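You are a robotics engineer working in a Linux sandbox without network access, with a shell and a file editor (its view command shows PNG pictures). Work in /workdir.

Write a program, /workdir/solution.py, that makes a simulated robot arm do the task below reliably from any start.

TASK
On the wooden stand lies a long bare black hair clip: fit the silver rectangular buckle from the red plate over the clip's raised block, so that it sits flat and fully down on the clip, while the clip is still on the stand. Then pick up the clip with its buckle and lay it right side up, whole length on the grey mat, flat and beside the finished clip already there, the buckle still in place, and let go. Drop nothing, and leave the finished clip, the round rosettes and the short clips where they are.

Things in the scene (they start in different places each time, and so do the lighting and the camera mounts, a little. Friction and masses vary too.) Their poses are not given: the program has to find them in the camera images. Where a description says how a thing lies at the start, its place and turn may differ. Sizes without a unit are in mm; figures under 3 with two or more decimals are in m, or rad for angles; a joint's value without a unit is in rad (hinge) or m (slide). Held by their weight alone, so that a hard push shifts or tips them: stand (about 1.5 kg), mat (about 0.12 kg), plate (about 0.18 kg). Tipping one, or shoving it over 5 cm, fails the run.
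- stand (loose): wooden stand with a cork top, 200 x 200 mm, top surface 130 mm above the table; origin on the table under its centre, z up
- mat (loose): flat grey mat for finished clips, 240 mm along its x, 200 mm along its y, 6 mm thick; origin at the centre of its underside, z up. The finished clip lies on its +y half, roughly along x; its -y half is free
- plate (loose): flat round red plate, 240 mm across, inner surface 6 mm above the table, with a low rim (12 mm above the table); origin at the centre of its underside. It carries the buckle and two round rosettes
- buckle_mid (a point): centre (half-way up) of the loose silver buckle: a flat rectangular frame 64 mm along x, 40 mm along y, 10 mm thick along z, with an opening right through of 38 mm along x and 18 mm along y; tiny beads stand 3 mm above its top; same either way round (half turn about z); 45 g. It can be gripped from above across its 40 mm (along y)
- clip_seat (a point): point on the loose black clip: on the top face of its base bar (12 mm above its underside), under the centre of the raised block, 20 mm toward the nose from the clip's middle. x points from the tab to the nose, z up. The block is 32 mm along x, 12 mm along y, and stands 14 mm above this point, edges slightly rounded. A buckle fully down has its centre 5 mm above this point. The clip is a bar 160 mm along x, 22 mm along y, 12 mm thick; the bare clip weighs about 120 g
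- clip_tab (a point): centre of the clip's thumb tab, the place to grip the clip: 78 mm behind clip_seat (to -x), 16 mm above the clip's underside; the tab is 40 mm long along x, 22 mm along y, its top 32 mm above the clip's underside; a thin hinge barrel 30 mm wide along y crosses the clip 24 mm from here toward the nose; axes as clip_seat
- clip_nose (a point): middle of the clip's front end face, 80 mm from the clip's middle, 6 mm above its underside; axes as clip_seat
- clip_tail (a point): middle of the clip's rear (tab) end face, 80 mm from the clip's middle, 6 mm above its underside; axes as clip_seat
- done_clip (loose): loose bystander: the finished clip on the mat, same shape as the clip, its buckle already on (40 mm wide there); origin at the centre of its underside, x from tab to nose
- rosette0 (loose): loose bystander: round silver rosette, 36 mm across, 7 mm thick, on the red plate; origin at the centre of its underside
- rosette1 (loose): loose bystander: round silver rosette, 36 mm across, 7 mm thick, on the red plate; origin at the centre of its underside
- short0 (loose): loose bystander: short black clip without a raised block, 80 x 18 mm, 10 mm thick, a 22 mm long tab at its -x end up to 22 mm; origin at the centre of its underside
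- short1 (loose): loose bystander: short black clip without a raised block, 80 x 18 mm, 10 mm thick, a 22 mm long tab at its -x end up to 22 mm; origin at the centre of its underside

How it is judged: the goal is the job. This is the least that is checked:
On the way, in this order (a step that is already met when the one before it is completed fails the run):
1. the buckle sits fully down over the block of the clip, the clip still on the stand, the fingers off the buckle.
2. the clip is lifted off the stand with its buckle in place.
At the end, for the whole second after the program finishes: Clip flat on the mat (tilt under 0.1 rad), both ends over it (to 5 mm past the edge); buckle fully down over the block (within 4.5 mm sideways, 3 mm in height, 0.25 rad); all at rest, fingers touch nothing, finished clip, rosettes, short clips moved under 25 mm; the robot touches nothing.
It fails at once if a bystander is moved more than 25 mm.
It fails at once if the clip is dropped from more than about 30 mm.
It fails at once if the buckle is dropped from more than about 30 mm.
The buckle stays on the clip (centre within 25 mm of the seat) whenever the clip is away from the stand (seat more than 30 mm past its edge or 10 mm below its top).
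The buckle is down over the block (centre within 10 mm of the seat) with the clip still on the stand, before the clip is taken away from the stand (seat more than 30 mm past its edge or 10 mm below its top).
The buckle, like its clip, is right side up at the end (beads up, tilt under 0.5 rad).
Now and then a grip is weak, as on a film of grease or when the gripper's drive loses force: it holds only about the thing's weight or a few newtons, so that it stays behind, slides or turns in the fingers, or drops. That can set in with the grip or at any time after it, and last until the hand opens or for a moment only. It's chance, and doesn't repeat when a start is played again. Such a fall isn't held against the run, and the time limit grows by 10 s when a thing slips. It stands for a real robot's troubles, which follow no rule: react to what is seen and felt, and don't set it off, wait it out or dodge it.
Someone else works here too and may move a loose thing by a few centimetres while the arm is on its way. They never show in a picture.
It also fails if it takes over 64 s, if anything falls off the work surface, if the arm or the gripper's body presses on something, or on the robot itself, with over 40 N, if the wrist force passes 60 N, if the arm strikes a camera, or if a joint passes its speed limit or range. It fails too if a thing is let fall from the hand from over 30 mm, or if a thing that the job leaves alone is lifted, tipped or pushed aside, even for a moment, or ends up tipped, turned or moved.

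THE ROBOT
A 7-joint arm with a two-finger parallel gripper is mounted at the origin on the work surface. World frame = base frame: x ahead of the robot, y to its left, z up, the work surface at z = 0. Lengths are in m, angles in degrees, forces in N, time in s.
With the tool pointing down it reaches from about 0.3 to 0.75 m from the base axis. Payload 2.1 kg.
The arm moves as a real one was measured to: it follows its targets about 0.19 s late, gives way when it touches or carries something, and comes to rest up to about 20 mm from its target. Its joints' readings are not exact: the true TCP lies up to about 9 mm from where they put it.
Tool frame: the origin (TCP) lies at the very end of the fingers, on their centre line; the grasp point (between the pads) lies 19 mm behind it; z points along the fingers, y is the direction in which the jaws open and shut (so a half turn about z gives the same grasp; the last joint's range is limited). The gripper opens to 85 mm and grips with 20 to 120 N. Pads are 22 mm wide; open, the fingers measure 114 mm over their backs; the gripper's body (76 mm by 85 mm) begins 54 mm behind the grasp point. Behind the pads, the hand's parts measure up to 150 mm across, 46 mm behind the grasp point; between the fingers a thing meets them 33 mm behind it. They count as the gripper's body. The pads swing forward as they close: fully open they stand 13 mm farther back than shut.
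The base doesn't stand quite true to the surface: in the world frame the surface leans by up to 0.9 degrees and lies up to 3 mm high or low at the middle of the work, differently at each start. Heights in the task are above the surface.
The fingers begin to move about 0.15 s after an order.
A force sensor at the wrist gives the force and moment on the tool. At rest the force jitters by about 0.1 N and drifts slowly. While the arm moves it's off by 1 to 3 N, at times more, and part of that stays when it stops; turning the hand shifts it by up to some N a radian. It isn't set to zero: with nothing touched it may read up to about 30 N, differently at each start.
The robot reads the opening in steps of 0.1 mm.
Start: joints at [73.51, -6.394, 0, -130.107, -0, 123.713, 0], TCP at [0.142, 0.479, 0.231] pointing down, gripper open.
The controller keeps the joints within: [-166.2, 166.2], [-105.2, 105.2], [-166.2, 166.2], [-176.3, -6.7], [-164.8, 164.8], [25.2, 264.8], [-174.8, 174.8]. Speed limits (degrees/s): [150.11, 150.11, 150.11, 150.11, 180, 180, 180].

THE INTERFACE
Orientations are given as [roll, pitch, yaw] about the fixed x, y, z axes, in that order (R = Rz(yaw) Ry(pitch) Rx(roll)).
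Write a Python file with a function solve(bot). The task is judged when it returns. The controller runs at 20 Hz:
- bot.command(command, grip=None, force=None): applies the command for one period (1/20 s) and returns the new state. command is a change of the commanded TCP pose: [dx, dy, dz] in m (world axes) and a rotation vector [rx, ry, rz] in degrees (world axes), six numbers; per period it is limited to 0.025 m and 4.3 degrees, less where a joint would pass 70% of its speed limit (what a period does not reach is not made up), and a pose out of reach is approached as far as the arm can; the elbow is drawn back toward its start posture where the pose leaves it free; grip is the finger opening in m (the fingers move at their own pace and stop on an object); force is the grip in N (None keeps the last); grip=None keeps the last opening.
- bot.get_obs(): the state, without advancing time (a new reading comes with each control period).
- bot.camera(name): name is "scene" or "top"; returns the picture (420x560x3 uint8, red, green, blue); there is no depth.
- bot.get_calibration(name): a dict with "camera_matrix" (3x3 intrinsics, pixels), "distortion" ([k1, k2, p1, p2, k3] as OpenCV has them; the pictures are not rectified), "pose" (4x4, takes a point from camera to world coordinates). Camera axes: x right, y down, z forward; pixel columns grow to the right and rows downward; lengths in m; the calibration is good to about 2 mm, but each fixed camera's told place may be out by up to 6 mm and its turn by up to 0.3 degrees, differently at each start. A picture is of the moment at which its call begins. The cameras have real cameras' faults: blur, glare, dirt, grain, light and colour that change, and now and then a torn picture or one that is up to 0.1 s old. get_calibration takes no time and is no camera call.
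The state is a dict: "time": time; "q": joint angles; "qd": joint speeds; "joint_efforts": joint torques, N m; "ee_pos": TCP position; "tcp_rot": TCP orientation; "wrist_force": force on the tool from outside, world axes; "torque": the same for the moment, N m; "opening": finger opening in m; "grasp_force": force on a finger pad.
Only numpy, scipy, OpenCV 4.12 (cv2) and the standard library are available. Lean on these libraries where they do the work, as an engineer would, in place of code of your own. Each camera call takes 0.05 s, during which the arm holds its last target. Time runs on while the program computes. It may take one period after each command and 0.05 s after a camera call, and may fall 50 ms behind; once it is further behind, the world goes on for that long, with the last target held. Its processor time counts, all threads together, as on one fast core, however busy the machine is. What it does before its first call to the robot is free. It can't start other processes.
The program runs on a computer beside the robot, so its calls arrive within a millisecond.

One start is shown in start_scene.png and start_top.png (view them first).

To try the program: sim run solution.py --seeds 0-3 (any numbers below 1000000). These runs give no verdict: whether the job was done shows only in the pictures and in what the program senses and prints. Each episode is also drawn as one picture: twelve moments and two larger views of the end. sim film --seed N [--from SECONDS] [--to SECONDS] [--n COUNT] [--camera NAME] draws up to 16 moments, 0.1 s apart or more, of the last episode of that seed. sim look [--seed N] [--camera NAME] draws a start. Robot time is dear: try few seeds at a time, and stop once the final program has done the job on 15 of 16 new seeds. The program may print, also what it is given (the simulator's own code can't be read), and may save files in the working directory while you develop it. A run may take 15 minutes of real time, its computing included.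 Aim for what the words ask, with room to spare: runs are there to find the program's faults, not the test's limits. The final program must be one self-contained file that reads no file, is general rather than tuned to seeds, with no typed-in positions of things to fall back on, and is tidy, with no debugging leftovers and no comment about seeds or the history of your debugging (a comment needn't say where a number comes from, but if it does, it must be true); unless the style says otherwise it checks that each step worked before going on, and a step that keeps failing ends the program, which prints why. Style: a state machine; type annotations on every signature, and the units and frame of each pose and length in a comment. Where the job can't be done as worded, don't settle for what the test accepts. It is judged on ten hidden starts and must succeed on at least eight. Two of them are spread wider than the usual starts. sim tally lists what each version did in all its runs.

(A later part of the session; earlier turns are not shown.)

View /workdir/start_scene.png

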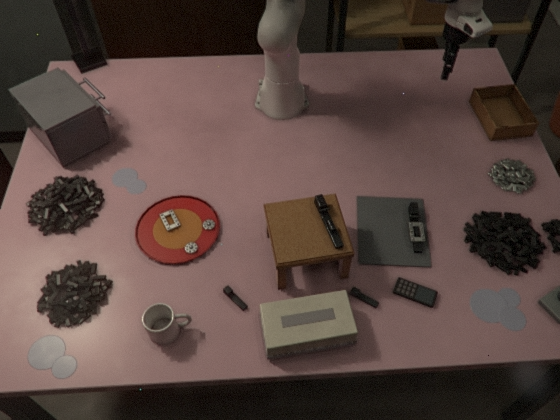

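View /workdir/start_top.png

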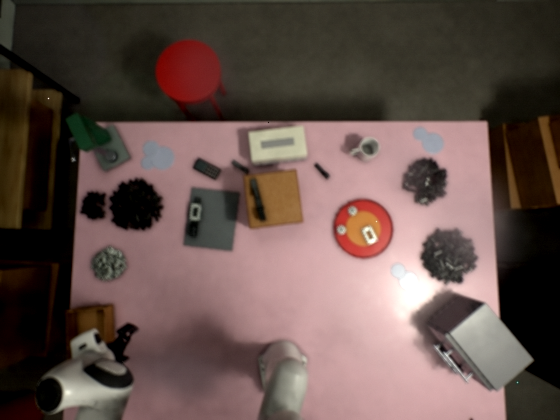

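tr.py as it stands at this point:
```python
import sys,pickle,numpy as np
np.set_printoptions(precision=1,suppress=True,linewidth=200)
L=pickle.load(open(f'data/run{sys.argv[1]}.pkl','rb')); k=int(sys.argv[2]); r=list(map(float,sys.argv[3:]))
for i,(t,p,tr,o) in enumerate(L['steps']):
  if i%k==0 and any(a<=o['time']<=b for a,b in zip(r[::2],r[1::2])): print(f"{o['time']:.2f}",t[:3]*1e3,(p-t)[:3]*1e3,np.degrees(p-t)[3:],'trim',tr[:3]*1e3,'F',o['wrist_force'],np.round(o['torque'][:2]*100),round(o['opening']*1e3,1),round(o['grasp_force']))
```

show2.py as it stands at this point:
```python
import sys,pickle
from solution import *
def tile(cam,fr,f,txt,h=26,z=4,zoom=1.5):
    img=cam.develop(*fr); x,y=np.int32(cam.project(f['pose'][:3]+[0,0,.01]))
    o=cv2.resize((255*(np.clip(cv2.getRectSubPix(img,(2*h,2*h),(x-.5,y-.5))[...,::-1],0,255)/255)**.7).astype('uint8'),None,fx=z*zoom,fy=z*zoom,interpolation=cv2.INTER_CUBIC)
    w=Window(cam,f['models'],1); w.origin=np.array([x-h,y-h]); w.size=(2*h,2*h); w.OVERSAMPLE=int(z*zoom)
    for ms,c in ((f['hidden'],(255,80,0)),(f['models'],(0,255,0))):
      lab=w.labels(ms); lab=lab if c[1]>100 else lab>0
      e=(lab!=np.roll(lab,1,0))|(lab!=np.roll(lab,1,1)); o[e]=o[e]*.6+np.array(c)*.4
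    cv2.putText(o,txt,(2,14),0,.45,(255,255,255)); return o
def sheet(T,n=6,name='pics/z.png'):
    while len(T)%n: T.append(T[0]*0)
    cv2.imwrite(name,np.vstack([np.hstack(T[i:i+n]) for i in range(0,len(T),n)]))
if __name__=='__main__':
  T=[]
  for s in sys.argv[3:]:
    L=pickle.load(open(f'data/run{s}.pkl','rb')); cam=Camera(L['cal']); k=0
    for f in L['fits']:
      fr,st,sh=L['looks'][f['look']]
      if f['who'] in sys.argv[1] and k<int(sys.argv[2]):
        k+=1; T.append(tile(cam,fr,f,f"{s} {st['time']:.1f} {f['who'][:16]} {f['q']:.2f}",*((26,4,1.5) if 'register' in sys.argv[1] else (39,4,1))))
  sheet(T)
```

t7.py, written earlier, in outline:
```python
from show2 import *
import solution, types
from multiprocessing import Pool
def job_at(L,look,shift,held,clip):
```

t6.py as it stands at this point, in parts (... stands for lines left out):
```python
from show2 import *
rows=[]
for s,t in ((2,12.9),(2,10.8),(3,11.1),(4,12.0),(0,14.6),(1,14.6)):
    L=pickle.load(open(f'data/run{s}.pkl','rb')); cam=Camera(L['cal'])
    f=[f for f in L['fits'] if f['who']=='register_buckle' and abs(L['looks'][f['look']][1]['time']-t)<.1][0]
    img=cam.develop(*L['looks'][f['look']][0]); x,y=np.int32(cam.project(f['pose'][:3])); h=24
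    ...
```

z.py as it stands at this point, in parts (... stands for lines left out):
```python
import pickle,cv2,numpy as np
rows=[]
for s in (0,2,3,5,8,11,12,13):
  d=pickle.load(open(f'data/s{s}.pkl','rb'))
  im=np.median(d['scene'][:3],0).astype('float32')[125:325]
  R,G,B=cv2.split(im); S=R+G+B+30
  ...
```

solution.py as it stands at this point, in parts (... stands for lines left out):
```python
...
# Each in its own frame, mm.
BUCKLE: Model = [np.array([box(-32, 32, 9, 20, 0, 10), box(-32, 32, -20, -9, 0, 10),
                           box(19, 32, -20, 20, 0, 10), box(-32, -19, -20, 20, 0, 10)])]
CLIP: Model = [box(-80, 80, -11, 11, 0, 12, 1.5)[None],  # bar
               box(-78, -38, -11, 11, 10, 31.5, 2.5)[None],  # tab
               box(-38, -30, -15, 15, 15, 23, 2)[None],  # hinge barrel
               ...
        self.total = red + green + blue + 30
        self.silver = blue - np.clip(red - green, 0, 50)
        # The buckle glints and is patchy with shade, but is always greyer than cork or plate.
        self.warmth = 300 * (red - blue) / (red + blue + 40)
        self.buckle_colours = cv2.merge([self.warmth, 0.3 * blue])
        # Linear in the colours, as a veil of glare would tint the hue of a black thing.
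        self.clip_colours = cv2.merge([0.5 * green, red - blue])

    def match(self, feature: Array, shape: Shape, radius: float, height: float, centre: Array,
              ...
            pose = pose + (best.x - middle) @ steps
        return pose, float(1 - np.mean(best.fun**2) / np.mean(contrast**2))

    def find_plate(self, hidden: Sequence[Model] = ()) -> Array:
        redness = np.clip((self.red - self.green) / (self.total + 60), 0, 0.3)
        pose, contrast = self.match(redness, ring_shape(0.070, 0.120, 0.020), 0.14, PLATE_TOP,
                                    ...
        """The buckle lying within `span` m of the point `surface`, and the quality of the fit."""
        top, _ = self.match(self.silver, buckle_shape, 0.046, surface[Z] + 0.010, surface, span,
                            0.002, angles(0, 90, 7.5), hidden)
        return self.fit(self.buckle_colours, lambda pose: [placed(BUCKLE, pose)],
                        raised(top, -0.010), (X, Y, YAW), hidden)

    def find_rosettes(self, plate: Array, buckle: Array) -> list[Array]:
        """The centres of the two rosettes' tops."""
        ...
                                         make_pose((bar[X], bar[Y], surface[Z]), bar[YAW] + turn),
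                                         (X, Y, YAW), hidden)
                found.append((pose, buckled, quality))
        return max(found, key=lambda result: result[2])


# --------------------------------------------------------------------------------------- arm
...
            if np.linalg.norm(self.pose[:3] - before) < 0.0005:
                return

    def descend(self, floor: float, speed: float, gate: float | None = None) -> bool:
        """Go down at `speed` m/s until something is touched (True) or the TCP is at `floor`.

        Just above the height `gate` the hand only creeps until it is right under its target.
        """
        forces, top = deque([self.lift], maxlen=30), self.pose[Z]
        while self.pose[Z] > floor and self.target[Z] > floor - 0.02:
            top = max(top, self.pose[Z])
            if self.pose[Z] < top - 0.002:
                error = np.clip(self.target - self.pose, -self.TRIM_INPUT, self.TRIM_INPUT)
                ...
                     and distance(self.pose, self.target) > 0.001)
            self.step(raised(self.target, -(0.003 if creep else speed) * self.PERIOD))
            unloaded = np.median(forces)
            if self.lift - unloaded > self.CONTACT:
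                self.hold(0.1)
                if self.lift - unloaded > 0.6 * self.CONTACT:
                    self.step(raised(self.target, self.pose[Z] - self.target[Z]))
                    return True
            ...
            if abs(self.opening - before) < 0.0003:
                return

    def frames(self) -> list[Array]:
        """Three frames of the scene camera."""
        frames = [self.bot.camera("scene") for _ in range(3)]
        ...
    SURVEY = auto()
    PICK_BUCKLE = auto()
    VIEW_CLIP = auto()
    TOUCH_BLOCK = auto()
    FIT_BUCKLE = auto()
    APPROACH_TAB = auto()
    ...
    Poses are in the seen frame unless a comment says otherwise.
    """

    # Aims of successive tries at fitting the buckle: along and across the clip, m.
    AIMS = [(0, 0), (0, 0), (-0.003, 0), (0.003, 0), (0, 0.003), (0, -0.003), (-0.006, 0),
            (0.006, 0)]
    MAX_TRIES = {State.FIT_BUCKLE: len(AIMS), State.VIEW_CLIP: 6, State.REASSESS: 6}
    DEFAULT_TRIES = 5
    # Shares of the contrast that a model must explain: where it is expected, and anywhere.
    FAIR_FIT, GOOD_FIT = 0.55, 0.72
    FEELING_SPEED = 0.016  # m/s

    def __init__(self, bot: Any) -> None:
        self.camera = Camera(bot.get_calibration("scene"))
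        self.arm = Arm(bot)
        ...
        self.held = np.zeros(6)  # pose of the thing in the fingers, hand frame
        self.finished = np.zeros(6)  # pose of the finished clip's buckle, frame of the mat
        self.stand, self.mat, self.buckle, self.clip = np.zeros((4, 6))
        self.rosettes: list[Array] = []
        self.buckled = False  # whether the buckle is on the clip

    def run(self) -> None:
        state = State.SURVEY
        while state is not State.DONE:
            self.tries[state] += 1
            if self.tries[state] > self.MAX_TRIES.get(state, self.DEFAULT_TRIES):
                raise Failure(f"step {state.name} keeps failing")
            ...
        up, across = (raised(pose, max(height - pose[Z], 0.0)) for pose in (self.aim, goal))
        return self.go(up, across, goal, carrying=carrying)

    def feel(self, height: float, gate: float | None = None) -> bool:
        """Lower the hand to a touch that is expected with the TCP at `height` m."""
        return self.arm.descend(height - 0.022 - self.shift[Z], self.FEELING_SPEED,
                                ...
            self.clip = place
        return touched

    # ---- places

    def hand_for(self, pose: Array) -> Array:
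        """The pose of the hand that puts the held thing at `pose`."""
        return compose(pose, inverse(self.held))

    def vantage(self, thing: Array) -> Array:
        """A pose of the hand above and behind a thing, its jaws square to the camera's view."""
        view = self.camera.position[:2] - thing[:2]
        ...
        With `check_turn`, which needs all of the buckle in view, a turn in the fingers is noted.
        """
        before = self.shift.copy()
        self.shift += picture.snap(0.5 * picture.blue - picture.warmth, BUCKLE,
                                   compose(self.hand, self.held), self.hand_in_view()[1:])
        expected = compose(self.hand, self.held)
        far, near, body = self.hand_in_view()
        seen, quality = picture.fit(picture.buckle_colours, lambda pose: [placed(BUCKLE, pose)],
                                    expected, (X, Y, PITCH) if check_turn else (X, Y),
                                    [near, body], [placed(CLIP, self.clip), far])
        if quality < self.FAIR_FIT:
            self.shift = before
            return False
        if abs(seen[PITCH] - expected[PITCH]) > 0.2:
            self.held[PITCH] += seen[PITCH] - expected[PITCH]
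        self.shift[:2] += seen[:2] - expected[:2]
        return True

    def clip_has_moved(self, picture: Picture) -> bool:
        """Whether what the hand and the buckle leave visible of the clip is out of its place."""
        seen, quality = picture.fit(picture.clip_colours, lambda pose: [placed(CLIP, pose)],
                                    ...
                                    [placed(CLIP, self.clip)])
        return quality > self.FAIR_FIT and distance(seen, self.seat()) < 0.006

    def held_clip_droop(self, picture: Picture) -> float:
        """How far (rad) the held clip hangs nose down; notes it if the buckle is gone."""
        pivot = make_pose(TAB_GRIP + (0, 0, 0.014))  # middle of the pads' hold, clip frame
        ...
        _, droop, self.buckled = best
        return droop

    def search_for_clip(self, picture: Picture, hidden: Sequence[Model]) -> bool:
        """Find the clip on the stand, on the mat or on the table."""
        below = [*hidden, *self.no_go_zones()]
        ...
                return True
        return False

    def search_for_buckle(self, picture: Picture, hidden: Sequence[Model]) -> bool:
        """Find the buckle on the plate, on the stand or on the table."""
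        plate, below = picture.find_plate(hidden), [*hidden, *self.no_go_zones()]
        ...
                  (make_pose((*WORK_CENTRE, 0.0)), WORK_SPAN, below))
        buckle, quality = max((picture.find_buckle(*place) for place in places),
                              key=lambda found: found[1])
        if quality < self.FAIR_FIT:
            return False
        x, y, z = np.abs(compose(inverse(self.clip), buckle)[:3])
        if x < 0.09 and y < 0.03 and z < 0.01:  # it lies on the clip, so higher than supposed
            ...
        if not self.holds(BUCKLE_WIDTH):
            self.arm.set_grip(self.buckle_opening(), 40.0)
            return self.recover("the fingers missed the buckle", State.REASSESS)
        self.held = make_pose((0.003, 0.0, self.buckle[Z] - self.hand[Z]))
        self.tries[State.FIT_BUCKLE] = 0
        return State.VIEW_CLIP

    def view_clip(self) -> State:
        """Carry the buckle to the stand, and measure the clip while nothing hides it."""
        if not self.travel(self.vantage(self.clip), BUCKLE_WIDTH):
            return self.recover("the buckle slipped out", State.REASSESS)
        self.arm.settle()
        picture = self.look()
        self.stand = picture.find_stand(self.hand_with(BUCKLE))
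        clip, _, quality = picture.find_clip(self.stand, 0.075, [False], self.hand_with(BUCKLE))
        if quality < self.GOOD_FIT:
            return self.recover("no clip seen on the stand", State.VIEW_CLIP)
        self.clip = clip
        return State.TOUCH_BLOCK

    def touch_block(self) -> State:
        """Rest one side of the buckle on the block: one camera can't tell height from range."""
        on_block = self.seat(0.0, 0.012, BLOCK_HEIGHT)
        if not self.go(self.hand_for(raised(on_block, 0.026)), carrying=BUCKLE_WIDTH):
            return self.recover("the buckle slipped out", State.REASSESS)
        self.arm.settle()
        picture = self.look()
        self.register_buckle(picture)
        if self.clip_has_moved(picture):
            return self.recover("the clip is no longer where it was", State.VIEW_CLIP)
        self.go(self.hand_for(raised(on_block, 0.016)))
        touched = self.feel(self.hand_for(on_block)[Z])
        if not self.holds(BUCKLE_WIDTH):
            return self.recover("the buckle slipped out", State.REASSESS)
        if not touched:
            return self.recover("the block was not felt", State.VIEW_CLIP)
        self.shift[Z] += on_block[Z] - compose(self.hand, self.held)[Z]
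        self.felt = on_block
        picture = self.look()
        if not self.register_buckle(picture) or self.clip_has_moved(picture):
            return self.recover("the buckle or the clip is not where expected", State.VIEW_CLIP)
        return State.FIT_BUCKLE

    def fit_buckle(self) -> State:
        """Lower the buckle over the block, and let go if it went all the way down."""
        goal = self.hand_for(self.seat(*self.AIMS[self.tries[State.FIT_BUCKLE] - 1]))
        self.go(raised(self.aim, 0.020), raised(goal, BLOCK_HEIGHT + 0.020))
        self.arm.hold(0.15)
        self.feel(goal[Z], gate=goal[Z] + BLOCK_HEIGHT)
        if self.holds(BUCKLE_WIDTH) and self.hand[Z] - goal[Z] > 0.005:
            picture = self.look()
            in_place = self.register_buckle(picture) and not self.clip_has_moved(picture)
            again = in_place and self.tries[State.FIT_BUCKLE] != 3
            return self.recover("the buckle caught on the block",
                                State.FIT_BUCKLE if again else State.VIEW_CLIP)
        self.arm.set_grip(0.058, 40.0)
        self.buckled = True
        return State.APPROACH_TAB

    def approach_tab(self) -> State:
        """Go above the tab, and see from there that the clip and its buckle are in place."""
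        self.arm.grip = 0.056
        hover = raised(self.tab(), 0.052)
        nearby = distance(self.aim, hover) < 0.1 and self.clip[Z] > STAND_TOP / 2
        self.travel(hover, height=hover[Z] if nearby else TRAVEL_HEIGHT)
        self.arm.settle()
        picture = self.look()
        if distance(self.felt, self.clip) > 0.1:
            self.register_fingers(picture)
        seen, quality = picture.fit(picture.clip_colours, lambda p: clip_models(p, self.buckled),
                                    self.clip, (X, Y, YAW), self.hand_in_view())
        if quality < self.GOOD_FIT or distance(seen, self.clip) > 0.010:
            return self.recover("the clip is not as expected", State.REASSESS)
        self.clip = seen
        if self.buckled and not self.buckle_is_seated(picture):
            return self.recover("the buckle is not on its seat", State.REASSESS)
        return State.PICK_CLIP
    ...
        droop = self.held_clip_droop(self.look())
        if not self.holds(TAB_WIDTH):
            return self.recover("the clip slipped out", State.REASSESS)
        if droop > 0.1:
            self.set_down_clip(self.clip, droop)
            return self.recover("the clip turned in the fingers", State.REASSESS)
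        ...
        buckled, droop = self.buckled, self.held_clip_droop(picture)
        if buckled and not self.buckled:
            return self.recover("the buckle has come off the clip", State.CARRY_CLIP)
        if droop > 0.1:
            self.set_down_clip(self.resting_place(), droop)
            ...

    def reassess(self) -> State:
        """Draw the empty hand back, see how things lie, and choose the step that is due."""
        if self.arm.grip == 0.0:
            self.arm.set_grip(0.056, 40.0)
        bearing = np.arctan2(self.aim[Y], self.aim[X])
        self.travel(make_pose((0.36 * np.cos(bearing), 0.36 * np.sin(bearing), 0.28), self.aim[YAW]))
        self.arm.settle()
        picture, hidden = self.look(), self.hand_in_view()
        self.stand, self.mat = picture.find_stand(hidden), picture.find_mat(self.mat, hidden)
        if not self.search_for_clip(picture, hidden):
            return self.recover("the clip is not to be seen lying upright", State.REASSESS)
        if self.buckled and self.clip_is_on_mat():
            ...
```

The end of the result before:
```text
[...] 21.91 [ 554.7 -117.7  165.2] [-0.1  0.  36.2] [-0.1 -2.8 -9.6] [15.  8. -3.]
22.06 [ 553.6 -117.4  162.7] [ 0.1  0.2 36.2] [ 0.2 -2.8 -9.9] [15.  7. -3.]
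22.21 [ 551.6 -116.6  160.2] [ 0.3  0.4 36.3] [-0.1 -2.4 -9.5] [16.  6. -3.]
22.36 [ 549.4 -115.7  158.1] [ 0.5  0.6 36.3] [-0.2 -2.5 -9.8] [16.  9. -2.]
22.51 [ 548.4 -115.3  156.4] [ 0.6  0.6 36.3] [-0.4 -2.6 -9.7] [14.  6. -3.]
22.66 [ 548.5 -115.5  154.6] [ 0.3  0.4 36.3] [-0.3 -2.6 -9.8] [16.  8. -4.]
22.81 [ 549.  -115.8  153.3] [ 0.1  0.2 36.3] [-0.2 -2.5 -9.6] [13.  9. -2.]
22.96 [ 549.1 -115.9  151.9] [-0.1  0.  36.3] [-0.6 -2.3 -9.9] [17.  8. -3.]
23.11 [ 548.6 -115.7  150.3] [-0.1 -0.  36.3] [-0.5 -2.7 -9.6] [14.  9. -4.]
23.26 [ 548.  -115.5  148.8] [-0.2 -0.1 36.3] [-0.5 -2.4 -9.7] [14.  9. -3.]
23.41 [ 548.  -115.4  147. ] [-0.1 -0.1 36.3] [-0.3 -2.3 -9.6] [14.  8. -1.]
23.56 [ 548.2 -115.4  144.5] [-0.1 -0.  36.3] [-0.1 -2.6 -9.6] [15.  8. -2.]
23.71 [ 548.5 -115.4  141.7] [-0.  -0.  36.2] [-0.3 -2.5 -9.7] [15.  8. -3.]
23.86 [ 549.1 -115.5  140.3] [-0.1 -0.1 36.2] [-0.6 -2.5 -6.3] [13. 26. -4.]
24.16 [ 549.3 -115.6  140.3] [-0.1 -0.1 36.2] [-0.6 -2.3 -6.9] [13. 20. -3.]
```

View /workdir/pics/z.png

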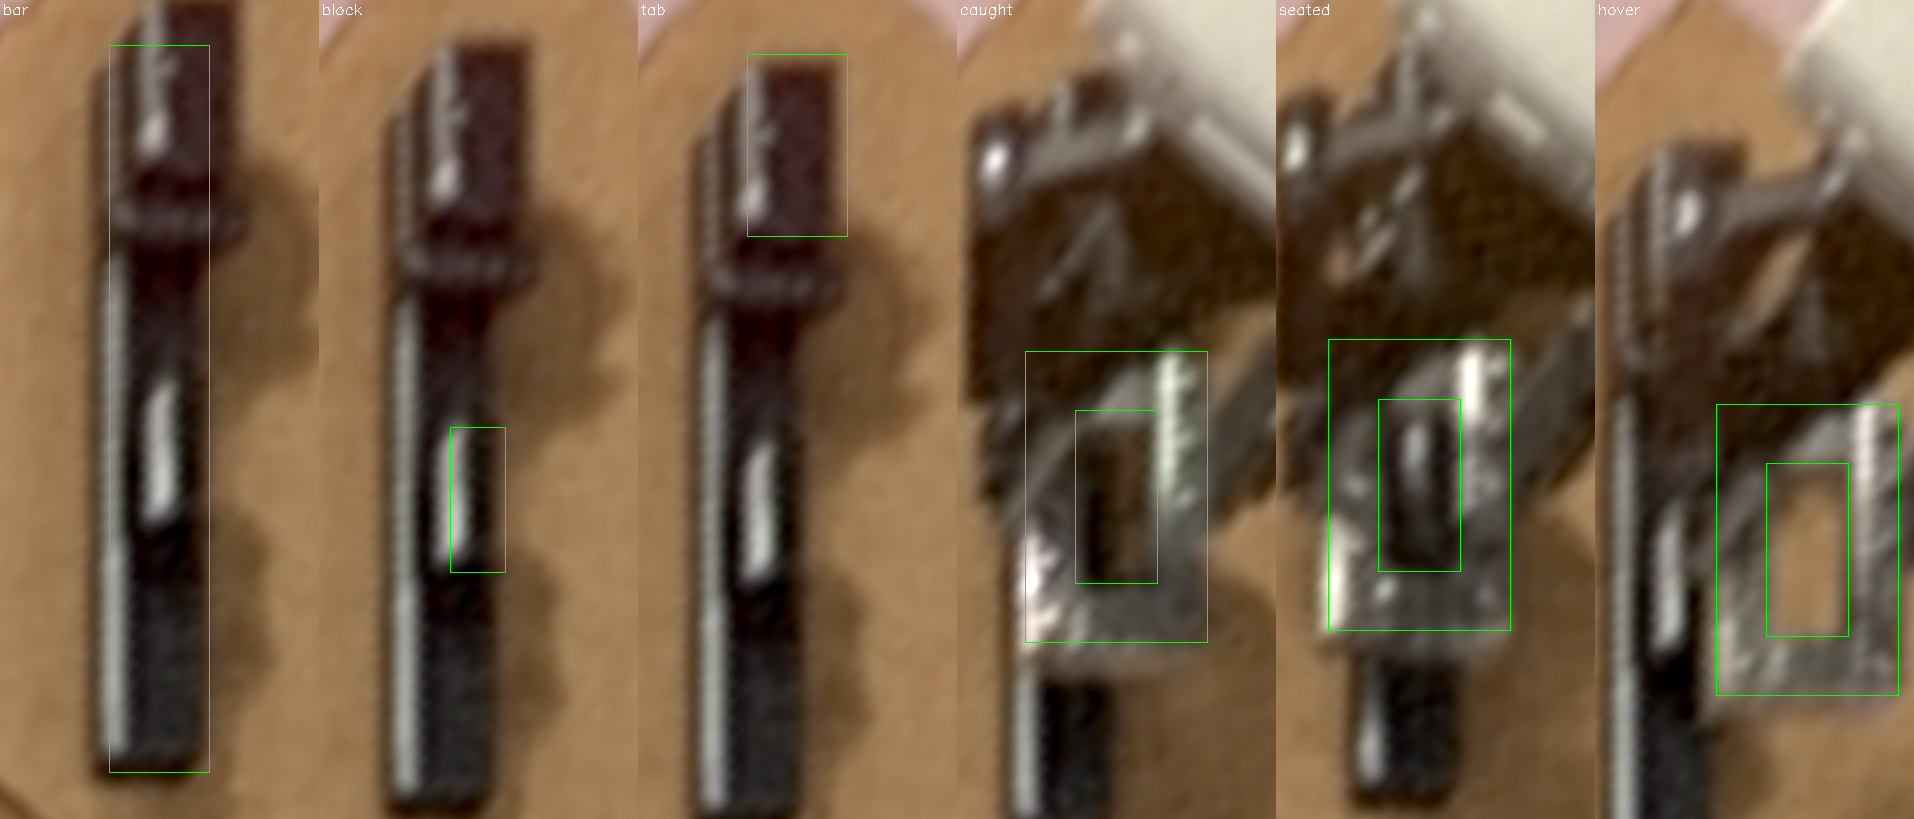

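```bash
cd /workdir; python3 tr.py 4 2 34.8 38.6; python3 show2.py attempt,find_clip 14 4
```

View /workdir/pics/z.png

View /workdir/pics/film_20_4.png

```text
34.97 [ 447.  -336.6  176.1] [-0.6  0.4 -1.2] [-0.7 -1.2  1.6] trim [1.5 1.1 0. ] F [-7.6 -0.6 -4.2] [ 5. 35.] 20.2 104
35.07 [ 447.  -336.6  158.4] [-0.7  0.5 16.1] [-0.6 -1.1  1.6] trim [1.5 1.1 0. ] F [-7.5 -0.4 -3.4] [ 6. 30.] 20.2 104
35.17 [ 447.  -336.6  134. ] [-1.7  1.3 36.1] [-0.4 -0.8  1.6] trim [1.5 1.1 0. ] F [-7.9 -0.2 -2.4] [ 7. 32.] 20.2 104
35.27 [ 447.  -336.6  107. ] [-1.9  2.  50.5] [-0.2 -0.5  1.4] trim [1.5 1.1 0. ] F [-7.6 -0.2 -2.6] [ 3. 30.] 20.2 104
35.37 [ 447.  -336.6   81.5] [-1.5  2.3 53.8] [-0.3 -0.6  1.1] trim [1.5 1.1 0. ] F [-8.3 -0.3 -3.4] [ 3. 27.] 20.2 104
35.47 [ 447.  -336.6   61.7] [-1.8  3.1 45.5] [-0.3 -0.4  0.7] trim [1.5 1.1 0. ] F [-7.6 -0.6 -3.3] [ 6. 31.] 20.2 104
35.57 [ 447.  -336.6   51.8] [-2.7  4.1 27.2] [-0.2 -0.1  0.4] trim [1.5 1.1 0. ] F [-7.1 -0.1 -5.2] [ 7. 31.] 20.2 104
35.67 [ 447.  -336.6   51.3] [-3.8  4.7  4.8] [-0.2  0.3  0.3] trim [1.5 1.1 0. ] F [-7.   0.2 -6. ] [ 5. 26.] 20.2 104
35.77 [ 447.  -336.6   51.3] [-5.1  5.  -8.5] [-0.2  0.6  0.3] trim [1.5 1.1 0. ] F [-9.6  1.4  2.1] [ 32. -29.] 20.2 105
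35.87 [ 447.  -336.6   51.3] [-2.   2.8 -7.5] [-0.4 -0.   0.2] trim [1.5 1.1 0. ] F [-7.3 -0.8 -3.2] [ 1. 21.] 20.2 104
35.97 [ 447.  -336.6   51.3] [-1.4  2.2 -6.8] [-0.4 -0.2  0.2] trim [1.5 1.1 0. ] F [-7.8 -0.4 -4. ] [ 8. 32.] 20.2 104
36.27 [ 448.3 -336.7   56.9] [ -2.7   2.6 -12.7] [-0.2 -0.2  0.1] trim [1.5 1.1 0. ] F [-7.4 -0.2 -3.9] [ 5. 30.] 20.2 104
36.37 [ 450.7 -336.9   67.3] [ -4.6   2.9 -22.8] [-0.2 -0.3  0.1] trim [1.5 1.1 0. ] F [-7.6 -0.2 -4.5] [ 6. 34.] 20.2 104
36.47 [ 451.9 -337.    72.5] [ -3.    2.2 -25.1] [-0.3 -0.6  0.2] trim [1.5 1.1 0. ] F [-7.5 -0.3 -4.2] [ 5. 32.] 20.2 104
36.57 [ 451.9 -337.    66.7] [  0.6   1.3 -13.4] [-0.4 -1.   0.3] trim [1.5 1.1 0. ] F [-7.3 -0.3 -3.9] [ 7. 30.] 20.2 104
36.67 [ 451.9 -337.    56.6] [3.1 1.  1.7] [-0.4 -1.3  0.3] trim [1.5 1.1 0. ] F [-7.5 -0.3 -2.8] [ 4. 27.] 20.2 104
36.77 [ 450.9 -336.9   46.3] [ 4.3  1.3 11.7] [-0.3 -1.4  0.3] trim [1.5 1.1 0. ] F [-7.2 -0.5 -3.5] [ 5. 30.] 20.2 104
36.87 [ 448.9 -336.8   34.3] [ 4.6  2.3 19.5] [-0.  -1.   0.3] trim [1.5 1.1 0. ] F [-7.5 -0.3 -3.4] [ 3. 30.] 20.2 104
36.97 [ 447.4 -336.6   25.3] [ 3.2  3.4 20.3] [ 0.3 -0.5  0.2] trim [1.5 1.1 0. ] F [-7.2 -0.5 -3.7] [ 4. 31.] 20.2 104
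37.07 [ 447.3 -336.6   23.6] [ 3.7  1.9 13.7] [ 0.  -0.9  0.1] trim [1.5 1.1 0. ] F [-8.2  0.6  3.6] [ 16. -52.] 20.2 105
37.17 [ 447.3 -336.6   22. ] [ 6.1 -0.3 13.7] [-0.3 -1.5  0. ] trim [0.5 0.8 0. ] F [-8.9  0.4  5. ] [ 20. -58.] 20.2 105
37.27 [ 447.3 -336.6   20.4] [ 6.3 -0.5 15.4] [-0.3 -1.6  0. ] trim [-0.4  0.9  0. ] F [-8.4  0.5  4.4] [ 17. -62.] 20.2 105
37.37 [ 447.3 -336.6   18.8] [ 6.3 -0.5 16.8] [-0.2 -1.6 -0. ] trim [-1.4  1.1  0. ] F [-8.2  0.5  4.5] [ 17. -66.] 20.2 105
37.47 [ 447.3 -336.6   17.2] [ 6.2 -0.4 18.2] [-0.2 -1.6 -0.1] trim [-2.3  1.2  0. ] F [-7.8  0.5  5.1] [ 12. -85.] 20.2 105
37.57 [ 447.3 -336.6   15.6] [ 6.1 -0.3 19.5] [-0.1 -1.6 -0.1] trim [-3.3  1.3  0. ] F [-7.8  0.5  5.6] [ 12. -95.] 20.2 105
37.67 [ 447.3 -336.6   14. ] [ 6.  -0.3 20.8] [-0.1 -1.6 -0.1] trim [-4.3  1.4  0. ] F [-7.8  0.5  6.2] [  12. -103.] 20.2 105
37.77 [ 447.3 -336.6   12.4] [ 5.9 -0.2 22.1] [-0.  -1.6 -0.1] trim [-5.2  1.5  0. ] F [-7.6  0.6  7.2] [  15. -112.] 20.2 105
37.87 [ 447.3 -336.6   10.8] [ 5.8 -0.2 23.5] [ 0.  -1.6 -0.1] trim [-6.2  1.6  0. ] F [-7.9  0.5  7.6] [  18. -122.] 20.2 105
37.97 [ 447.3 -336.6   10.8] [ 5.7 -0.4 23.3] [-0.  -1.6 -0.1] trim [-6.2  1.6  0. ] F [-8.   0.6  8.2] [  21. -127.] 20.2 105
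38.07 [ 447.3 -336.6   34.1] [ 5.8 -0.6  0.1] [-0.1 -1.6  0. ] trim [-6.2  1.6  0. ] F [-7.7  0.5  7.6] [  21. -135.] 20.2 105
38.17 [ 447.3 -336.6   34.1] [ 6.4 -1.5  2.5] [-0.3 -1.7  0.3] trim [-6.2  1.6  0. ] F [-6.6 -0.3  0.8] [  0. -55.] 20.2 104
38.27 [ 447.3 -336.6   34.1] [ 3.3 -0.4  1.5] [-0.1 -1.1  0.5] trim [-6.2  1.6  0. ] F [-7.4 -0.1 -2.2] [ 8. 22.] 33.5 0
38.37 [ 447.3 -336.6   34.1] [ 0.1 -0.  -0. ] [ 0.  -0.7  0.6] trim [-6.2  1.6  0. ] F [-7.3 -0.5 -2.7] [ 4. 23.] 44.9 0
38.47 [ 447.3 -336.6   35.9] [-1.3 -0.3 -2.5] [ 0.1 -0.5  0.6] trim [-6.2  1.6  0. ] F [-7.5 -0.3 -2.4] [ 2. 22.] 45.0 0
38.57 [ 447.3 -336.6   49.1] [ -1.6  -0.4 -15.8] [ 0.1 -0.5  0.6] trim [-6.2  1.6  0. ] F [-7.3 -0.4 -2.4] [ 3. 19.] 45.0 0
```

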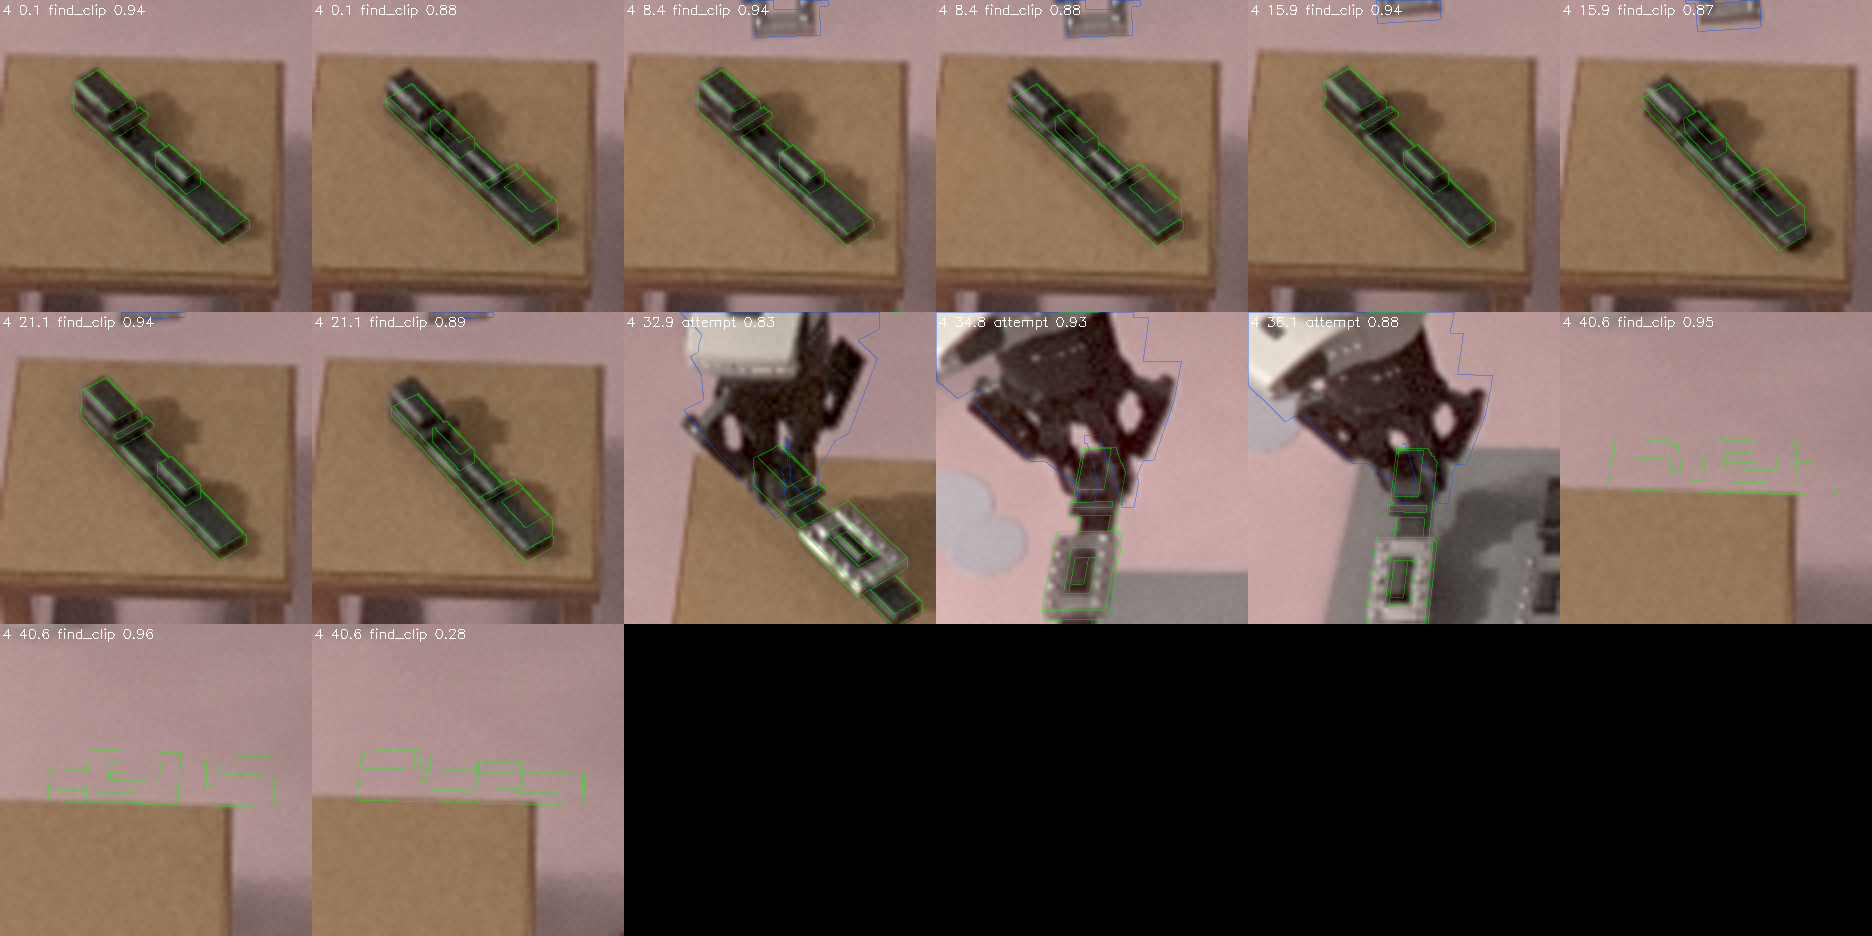

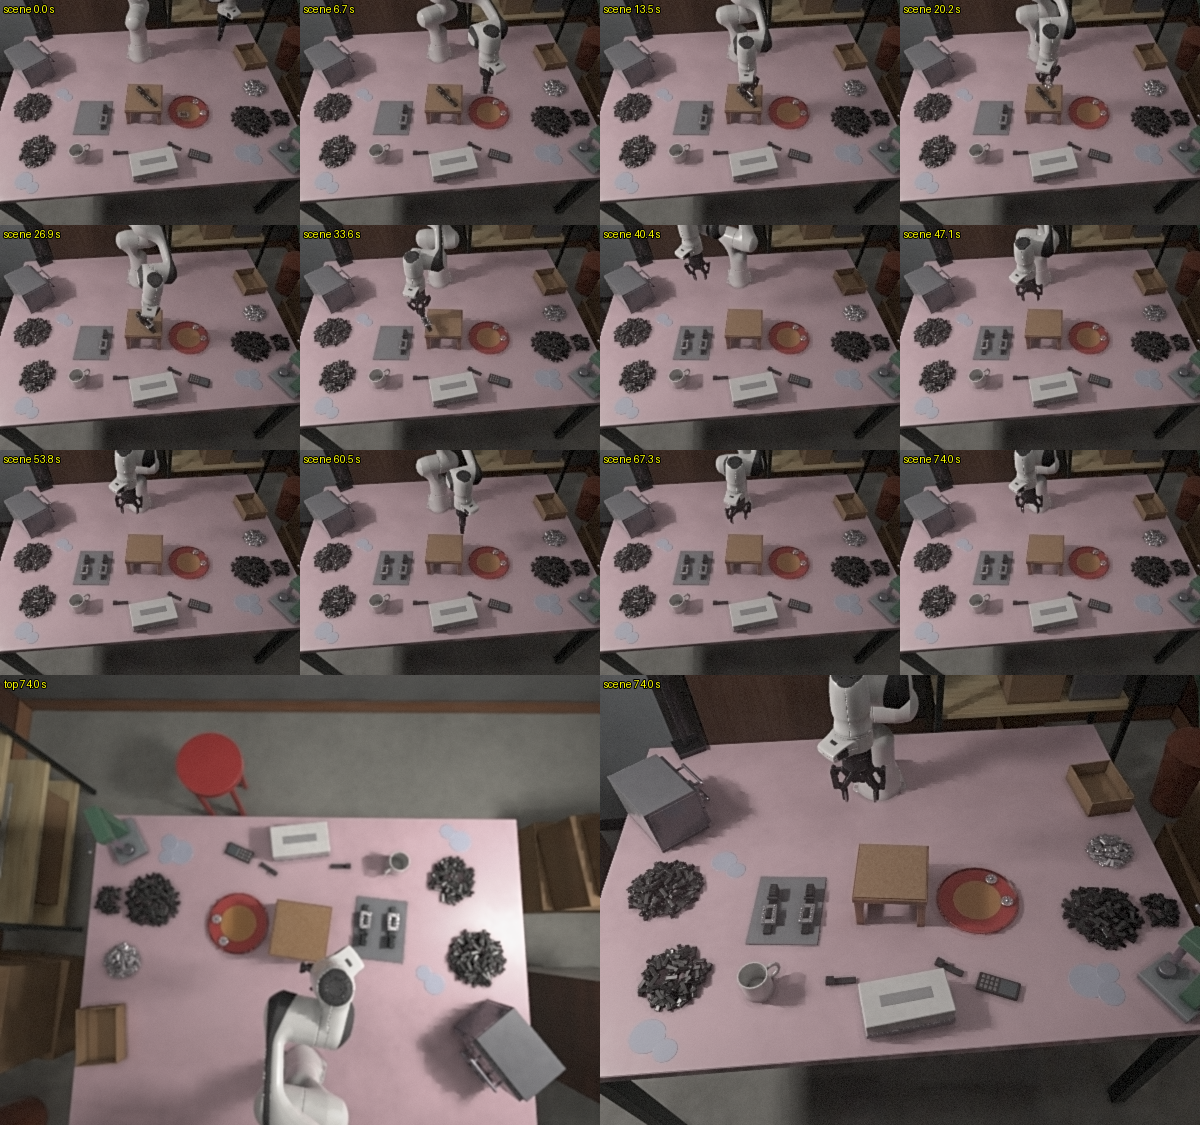

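```bash
cd /workdir; python3 - <<'E'
s=open('solution.py').read()
def rep(a,b,n=1):
    global s
    assert s.count(a)>=1,a
    s=s.replace(a,b) if n==0 else s.replace(a,b,n)
def between(a,b,new):
    global s
    i=s.index(a); j=s.index(b,i); s=s[:i]+new+s[j:]

rep('''    def find_plate(self''','''    def tone(self, model: Model, hidden: Sequence[Model]) -> tuple[float, float]:
        """Lightness and redness of the picture where the model lies, the table's being 1 and 1."""
        window = Window(self.camera, [model], 1)
        inside = window.mask([model]) & ~window.mask(hidden)
        if not inside.any():
            return 1.0, 1.0
        tones = cv2.merge([self.total, (self.red - self.green) / self.total])
        table = self.camera.plan_view(tones, WORK_CENTRE - WORK_SPAN, 0.0, 2 * WORK_SPAN, 0.02)
        lightness, redness = np.median(tones[window.area][inside], 0) / np.median(table, (0, 1))
        return float(lightness), float(redness)

    def find_plate(self''')
rep('''        return self.fit(self.buckle_colours, lambda pose: [placed(BUCKLE, pose)],
                        raised(top, -0.010), (X, Y, YAW), hidden)
''','''        pose, quality = self.fit(self.buckle_colours, lambda p: [placed(BUCKLE, p)],
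                                 raised(top, -0.010), (X, Y, YAW), hidden)
        lightness, redness = self.tone(placed(BUCKLE, pose), hidden)
        return pose, quality if lightness > 0.3 and redness < 0.9 else 0.0
''')
rep('''        return max(found, key=lambda result: result[2])
''','''        pose, buckled, quality = max(found, key=lambda result: result[2])
        lightness, redness = self.tone(placed(CLIP, pose), [*hidden, *clip_models(pose, buckled)[1:]])
        return pose, buckled, quality if lightness < 0.5 or (on_cork and redness < 0.5) else 0.0
''')
rep("box(-80, 80, -11, 11, 0, 12, 1.5)","box(-80, 80, -11, 11, 0, 12, 2)")

rep('''    def descend(self, floor: float, speed: float, gate: float | None = None) -> bool:
        """Go down at `speed` m/s until something is touched (True) or the TCP is at `floor`.
''','''    def descend(self, floor: float, speed: float, gate: float | None = None,
                contact: float = CONTACT) -> bool:
        """Go down at `speed` m/s until `contact` N are felt (True) or the TCP is at `floor`.
''')
rep('''        forces, top = deque([self.lift], maxlen=30), self.pose[Z]
''','''        forces, top = deque([self.lift], maxlen=30), self.pose[Z]
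        self.target[Z] = min(self.target[Z], top)
''')
rep("unloaded > self.CONTACT:","unloaded > contact:"); rep("0.6 * self.CONTACT","0.6 * contact")
rep('''    def frames(self)''','''    def loosen(self, force: float) -> None:
        """Ease the grip to about `force` N. The drive locks itself, so it has to back off."""
        self.grip, self.grip_force = self.opening, force
        for _ in range(20):
            excess = self.state["grasp_force"] - force
            if excess < 0.3 * force:
                return
            self.grip += 0.00001 * excess
            self.hold(0.25)

    def frames(self)''')

between("    # Aims of successive","    DEFAULT_TRIES",'''    # Aims of successive tries at fitting the buckle, along and across the clip, m. The opening
    # leaves 3 mm all round the block, so each try covers a square of 6 mm.
    AIMS = np.array([(0, 0), (-2.5, -2.5), (-2.5, 2.5), (2.5, -2.5), (2.5, 2.5),
                     (0, 0), (-5, 0), (5, 0), (0, -5), (0, 5)]) / 1000
    FRESH_LOOK_AFTER = 5  # tries
    MAX_TRIES = {State.FIT_BUCKLE: len(AIMS), State.REASSESS: 6}
''')
rep('''        self.rosettes: list[Array] = []
''','''        self.rosettes: list[Array] = []
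        self.clip_view: tuple[Picture, Array] | None = None  # last clear view, and its pose there
''')
between("    def feel(self","    # ---- places",'''    def feel(self, height: float) -> bool:
        """Lower the hand to a touch that is expected with the TCP at `height` m."""
        return self.arm.descend(height - 0.022 - self.shift[Z], self.FEELING_SPEED)

    def note_height(self, height: float, place: Array) -> None:
        """A touch at `place` shows the TCP to be at `height` m: move the shift along the sight."""
        true = self.camera.point_at(self.camera.project(self.hand[:3]), height)
        self.shift += make_pose(true - self.hand[:3])
        self.felt = place

    def feel_surface(self, place: Array) -> bool:
        """Touch the open fingertips on the surface under `place`, to learn its height."""
        height = place[Z] - pad_setback(self.arm.opening)
        touched = self.feel(height)
        if touched:
            self.note_height(height, place)
        return touched

    def set_down_clip(self, place: Array, droop: float) -> bool:
        """Lay the held clip at `place` and let go; it hangs nose down by `droop` rad."""
        grip = self.hand_for(place)
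        if droop < self.LEVEL:
            self.go(raised(grip, 0.016))
            touched = self.feel(grip[Z])
        else:  # rest it on its nose, and swing the tab down with a grip that lets it turn
            reach = CLIP_LENGTH / 2 - TAB_GRIP[X]
            arc = [grip + make_pose(rotation(place).apply([1 - np.cos(a), 0, np.sin(a)]) * reach)
                   for a in np.linspace(droop, 0.14, 1 + max(round((droop - 0.1) / 0.15), 0))]
            self.go(raised(arc[0], 0.018))
            self.arm.descend(arc[0][Z] - 0.004 - self.shift[Z], 0.025, contact=1.5)
            self.arm.loosen(12.0)
            for pose in arc[1:]:
                self.go(pose)
            touched = self.arm.descend(grip[Z] - 0.022 - self.shift[Z], 0.02, contact=7.0)
        if touched:
            self.arm.set_grip(0.045, 40.0)
            self.clip = place
        return touched

''')
rep('''    FEELING_SPEED = 0.016  # m/s
''','''    FEELING_SPEED = 0.016  # m/s
    LEVEL = 0.09  # rad: the most that a held clip may droop and count as level
''')
rep("if droop > 0.1:","if droop > self.LEVEL:",0)
between("    def vantage(","    def seat(",'''    def vantage(self) -> Array:
        """A pose of the hand above and behind the clip, from which it hides none of it."""
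        view = self.camera.position[:2] - self.clip[:2]
        place = self.clip[:2] - 0.05 * view / np.linalg.norm(view)
        return make_pose((*place, self.clip[Z] + 0.135), self.seat()[YAW])

    def clear_side(self, across: float, above: float) -> float:
        """The side of the seat (+1 or -1) where a buckle is seen against the most bare cork.

        `across` and `above` are the buckle's offsets from the seat, m.
        """
        def room(side: float) -> float:
            pixel = self.camera.project(self.seat(0.010, side * across, above)[:3])
            backdrop = make_pose(self.camera.point_at(pixel, STAND_TOP))
            to_edge = STAND_SIZE / 2 - np.abs(compose(inverse(self.stand), backdrop)[:2])
            return min(*to_edge, abs(compose(inverse(self.clip), backdrop)[Y]) - TAB_WIDTH / 2)
        return max((-1.0, 1.0), key=room)

''')
between("    def clip_has_moved(","    def held_clip_droop(",'''    def follow_clip(self, picture: Picture) -> bool:
        """Follow a small move of the partly hidden clip; False if it has moved far.

        The same parts of it are fitted here and in its last clear view, so the bias cancels.
        """
        clear, there = self.clip_view
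        hidden = self.hand_with(BUCKLE)
        (now, quality), (then, before) = (
            view.fit(view.clip_colours, lambda pose: [placed(CLIP, pose)], there, (X, Y), hidden)
            for view in (picture, clear))
        if quality < before - 0.15 or distance(now, then) > 0.005:
            return False
        self.clip = there + (now - then if distance(now, then) > 0.002 else 0.0)
        return True

    def buckle_is_seated(self, picture: Picture) -> bool:
        """Whether the buckle, sought on its own against the cork, is found on the clip's seat."""
        hidden = self.hand_in_view()
        start = self.seat() + picture.snap(picture.buckle_likeness, BUCKLE, self.seat(), hidden)
        seen, quality = picture.fit(picture.buckle_colours, lambda pose: [placed(BUCKLE, pose)],
                                    start, (X, Y, YAW), hidden, [placed(CLIP, self.clip)])
        return quality > self.FAIR_FIT and distance(seen, self.seat()) < 0.007

''')
rep("picture.snap(0.5 * picture.blue - picture.warmth, BUCKLE,\n                                   compose","picture.snap(picture.buckle_likeness, BUCKLE,\n                                   compose")
rep('''        self.warmth = 300 * (red - blue) / (red + blue + 40)
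        self.buckle_colours = cv2.merge([self.warmth, 0.3 * blue])
''','''        warmth = 300 * (red - blue) / (red + blue + 40)
        self.buckle_likeness = 0.5 * blue - warmth
        self.buckle_colours = cv2.merge([warmth, 0.3 * blue])
''')
rep('''        if quality < self.FAIR_FIT:
            self.shift = before
''','''        if quality < self.GOOD_FIT:
            self.shift = before
''')
between("    def search_for_clip(","    def search_for_buckle(",'''    def search_for_clip(self, picture: Picture, hidden: Sequence[Model], last: Array) -> bool:
        """Find the clip on the stand, on the mat or on the table, first near the place `last`."""
        below = [*hidden, *self.no_go_zones()]
        places = sorted([(self.stand, 0.075, hidden), (self.mat, 0.09, below)],
                        key=lambda place: distance(place[0], last))
        for surface, span, cover in (*places, (make_pose((*WORK_CENTRE, 0.0)), WORK_SPAN, below)):
            clip, buckled, quality = picture.find_clip(surface, span, (True, False), cover)
            if quality > self.GOOD_FIT:
                self.clip = clip
                self.buckled = buckled and (surface is not self.stand
                                            or self.buckle_is_seated(picture))
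                return True
        return False

''')
rep("self.search_for_clip(picture, hidden)","self.search_for_clip(picture, hidden, last)")
rep("        bearing = np.arctan2(self.aim[Y], self.aim[X])\n","        last = self.aim\n        bearing = np.arctan2(last[Y], last[X])\n")
rep("        self.held = make_pose((0.003, 0.0, self.buckle[Z] - self.hand[Z]))\n","        self.held = make_pose(compose(inverse(self.hand), self.buckle)[:3] * (1, 0, 1))\n")
between("    def view_clip(","    def approach_tab(",'''    def view_clip(self) -> State:
        """Carry the buckle to the stand, and measure the clip while nothing hides it."""
        if not self.travel(self.vantage(), BUCKLE_WIDTH):
            return self.recover("the buckle slipped out", State.REASSESS)
        self.arm.settle()
        picture = self.look()
        self.stand = picture.find_stand(self.hand_with(BUCKLE))
        clip, _, quality = picture.find_clip(self.stand, 0.075, [False], self.hand_with(BUCKLE))
        if quality < self.GOOD_FIT:
            return self.recover("no clip seen on the stand", State.VIEW_CLIP)
        self.clip, self.clip_view = clip, (picture, clip)
        return State.INSPECT_BUCKLE if self.tries[State.FIT_BUCKLE] else State.TOUCH_BLOCK

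    def inspect_buckle(self) -> State:
        """Show the camera the whole buckle against the cork, in case it has turned in the fingers."""
        offset = (0.045, BLOCK_HEIGHT + 0.030)  # across and above the seat, m
        place = self.seat(0.010, self.clear_side(*offset) * offset[0], offset[1])
        view = self.camera.position - place[:3]
        self.go(self.hand_for(make_pose(place, np.arctan2(view[Y], view[X]))))
        self.arm.settle()
        self.register_buckle(self.look(), check_turn=True)
        return State.TOUCH_BLOCK

    def touch_block(self) -> State:
        """Rest one side of the buckle on the block: one camera can't tell height from range."""
        offset = (0.026, BLOCK_HEIGHT + 0.028)  # across and above the seat, m
        side = self.clear_side(*offset)
        if not self.go(self.hand_for(self.seat(0.0, side * offset[0], offset[1])),
                       carrying=BUCKLE_WIDTH):
            return self.recover("the buckle slipped out", State.REASSESS)
        self.arm.settle()
        picture = self.look()
        seen_above = self.register_buckle(picture)
        if not self.follow_clip(picture):
            return self.recover("the clip is no longer where it was", State.VIEW_CLIP)
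        on_block = self.seat(0.0, side * 0.012, BLOCK_HEIGHT)
        self.go(self.hand_for(raised(on_block, 0.018)))
        touched = self.feel(self.hand_for(on_block)[Z])
        if not self.holds(BUCKLE_WIDTH):
            return self.recover("the buckle slipped out", State.REASSESS)
        if not touched:
            return self.recover("the block was not felt", State.VIEW_CLIP)
        self.note_height(self.hand[Z] + on_block[Z] - compose(self.hand, self.held)[Z], on_block)
        picture, from_above = self.look(), self.shift.copy()
        if not self.register_buckle(picture) or not self.follow_clip(picture):
            return self.recover("the buckle or the clip is not where expected", State.VIEW_CLIP)
        if seen_above and distance(from_above, self.shift) < 0.005:
            self.shift = (self.shift + from_above) / 2
        return State.FIT_BUCKLE

    def fit_buckle(self) -> State:
        """Lower the buckle over the block, and let go if it went all the way down."""
        tries = self.tries[State.FIT_BUCKLE]
        goal = self.hand_for(self.seat(*self.AIMS[tries - 1]))
        self.go(raised(self.aim, 0.020), raised(goal, BLOCK_HEIGHT + 0.020))
        self.arm.hold(0.25)
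        seated = goal[Z] - self.shift[Z]  # arm frame
        self.arm.descend(seated - 0.014, self.FEELING_SPEED, gate=seated + BLOCK_HEIGHT)
        if self.holds(BUCKLE_WIDTH) and self.arm.pose[Z] > seated + 0.005:
            again = self.follow_clip(self.look()) and tries != self.FRESH_LOOK_AFTER
            return self.recover("the buckle caught on the block",
                                State.FIT_BUCKLE if again else State.VIEW_CLIP)
        self.arm.set_grip(0.058, 40.0)
        self.buckled = True
        return State.APPROACH_TAB

''')
rep("    TOUCH_BLOCK = auto()","    INSPECT_BUCKLE = auto()\n    TOUCH_BLOCK = auto()")
rep("if self.buckled and not self.buckle_is_seated(picture):","if self.buckled and on_stand and not self.buckle_is_seated(picture):")
rep('''        nearby = distance(self.aim, hover) < 0.1 and self.clip[Z] > STAND_TOP / 2
''','''        on_stand = self.clip[Z] > STAND_TOP / 2
        nearby = on_stand and distance(self.aim, hover) < 0.1
''')
rep("if self.arm.grip == 0.0:","if self.arm.grip < TAB_WIDTH + 0.01:")
open('solution.py','w').write(s)
E
cat > t14.py <<'E'
from t7 import *
# offline: final pictures + starts through the search
def one(a):
    s,look=a
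    L=pickle.load(open(f'data/run{s}.pkl','rb')); e=L['ev'][-1]
    j,p=job_at(L,look,e[2],e[3],e[4]); p0=Picture(j.camera,j.camera.develop(*L['looks'][0][0]))
    j.stand=p0.find_stand(); j.mat=p0.find_mat(); j.finished=compose(inverse(j.mat),p0.find_finished_buckle(j.mat)); j.finished[5]=0; j.buckled=None
    log=[];t0=p.tone;p.tone=lambda *a:(r:=t0(*a),log.append(np.round(r,2).tolist()))[0]
    f0=p.fit;p.fit=lambda *a,**k:(r:=f0(*a,**k),log.append('q%.2f'%r[1]))[0]
    ok=j.search_for_clip(p,j.hand_in_view(),j.stand)
    return s,ok,j.buckled,j.clip*1e3,j.clip_is_on_mat(),log
for r in Pool(4).map(one,[(0,-1),(1,-1),(4,-2),(4,0),(3,0),(1,0)]): print(*r)
for s in range(14):
  d=pickle.load(open(f'data/s{s}.pkl','rb')); cam=Camera(d['scene_cal']); p=Picture(cam,cam.develop(*d['scene'][:3]))
  b,qb=p.find_buckle(p.find_plate(),.085); st=p.find_stand(); c,bk,q=p.find_clip(st,.075,[False,True]); b2,q2=p.find_buckle(st,.085); b3,q3=p.find_buckle(make_pose((.53,0,0)),WORK_SPAN)
  print(s,np.round([qb,*p.tone(placed(BUCKLE,b),[]),q,*p.tone(placed(CLIP,c),[]),q2,q3],2).tolist(),bk,(b3-b)[:2]*1e3)
E
OMP_NUM_THREADS=1 python3 t14.py
```

```text
0 False None [ 458.8 -421.9    6.     0.     0.    69.8] True ['q0.70', 'q-0.20', 'q0.20', 'q-0.15', [0.66, 1.4], 'q0.43', 'q0.65', 'q0.39', 'q0.54', [0.63, 0.29], 'q0.57', 'q0.39', 'q0.35', 'q0.31', [1.21, 1.04]]
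1 True False [ 750.6 -549.2    0.     0.     0.  2215. ] False ['q-0.14', 'q0.07', 'q-0.42', 'q-0.47', [0.88, 1.48], 'q0.42', 'q0.60', 'q0.36', 'q0.41', [0.5, -0.09], 'q0.40', 'q0.75', 'q0.65', 'q0.81', [0.32, 0.25]]
4 True True [ 481.3 -323.5    6.     0.     0.  3365.2] True ['q-8.53', 'q-2.10', 'q-3.24', 'q-2.74', [0.65, 1.3], 'q0.49', 'q0.76', 'q0.57', 'q0.65', [0.41, 0.5]]
4 True False [483.   16.7 130.    0.    0.  626. ] False ['q0.89', 'q0.87', 'q0.94', 'q0.87', [0.3, 0.61]]
3 True False [ 402.4 -348.6  130.     0.     0.  -313.4] False ['q0.85', 'q0.87', 'q0.92', 'q0.89', [0.28, 2.14]]
1 True False [ 455.9 -265.8  130.     0.     0.  -440.7] False ['q0.80', 'q0.76', 'q0.93', 'q0.69', [0.75, 0.12]]
0 [0.98, 0.95, 0.22, 0.93, 0.74, 0.13, -0.4, 0.98] False [-4.4  0.9]
1 [0.97, 0.78, 0.53, 0.96, 0.38, 0.4, 0.0, 0.97] False [-5.2  0.2]
2 [0.98, 0.85, 0.26, 0.89, 0.34, 1.28, 0.0, 0.98] False [-4.7  1.9]
3 [0.97, 0.72, 0.76, 0.92, 0.28, 2.16, 0.0, 0.98] False [-4.5 -0.1]
4 [0.97, 0.55, 0.79, 0.94, 0.31, 0.61, 0.0, 0.97] False [-4.5  1.2]
5 [0.97, 1.19, 0.46, 0.97, 0.25, 0.84, 0.0, 0.97] False [-4.9 -1. ]
6 [0.99, 0.74, 0.67, 0.97, 0.29, 0.66, 0.0, 0.99] False [-4.6 -1.3]
7 [0.97, 0.78, 0.64, 0.96, 0.27, 0.61, 0.0, 0.97] False [-4.9  0.7]
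8 [0.98, 0.79, 0.72, 0.97, 0.29, 0.75, 0.0, 0.98] False [-4.9 -1.4]
9 [0.0, 0.63, 1.0, 0.95, 0.3, 0.85, 0.0, 0.0] False [-5.1  0.5]
10 [0.98, 0.76, 0.55, 0.97, 0.31, 0.47, 0.0, 0.98] False [-4.5  0.3]
11 [0.96, 0.83, 0.78, 0.96, 0.31, 0.61, 0.0, 0.96] False [-4.6 -1.8]
12 [0.97, 0.83, 0.75, 0.97, 0.31, 0.57, 0.0, 0.8] False [  38.2 -296.2]
13 [0.98, 0.86, 0.5, 0.97, 0.27, 0.69, 0.0, 0.98] False [-4.3 -0.3]
```

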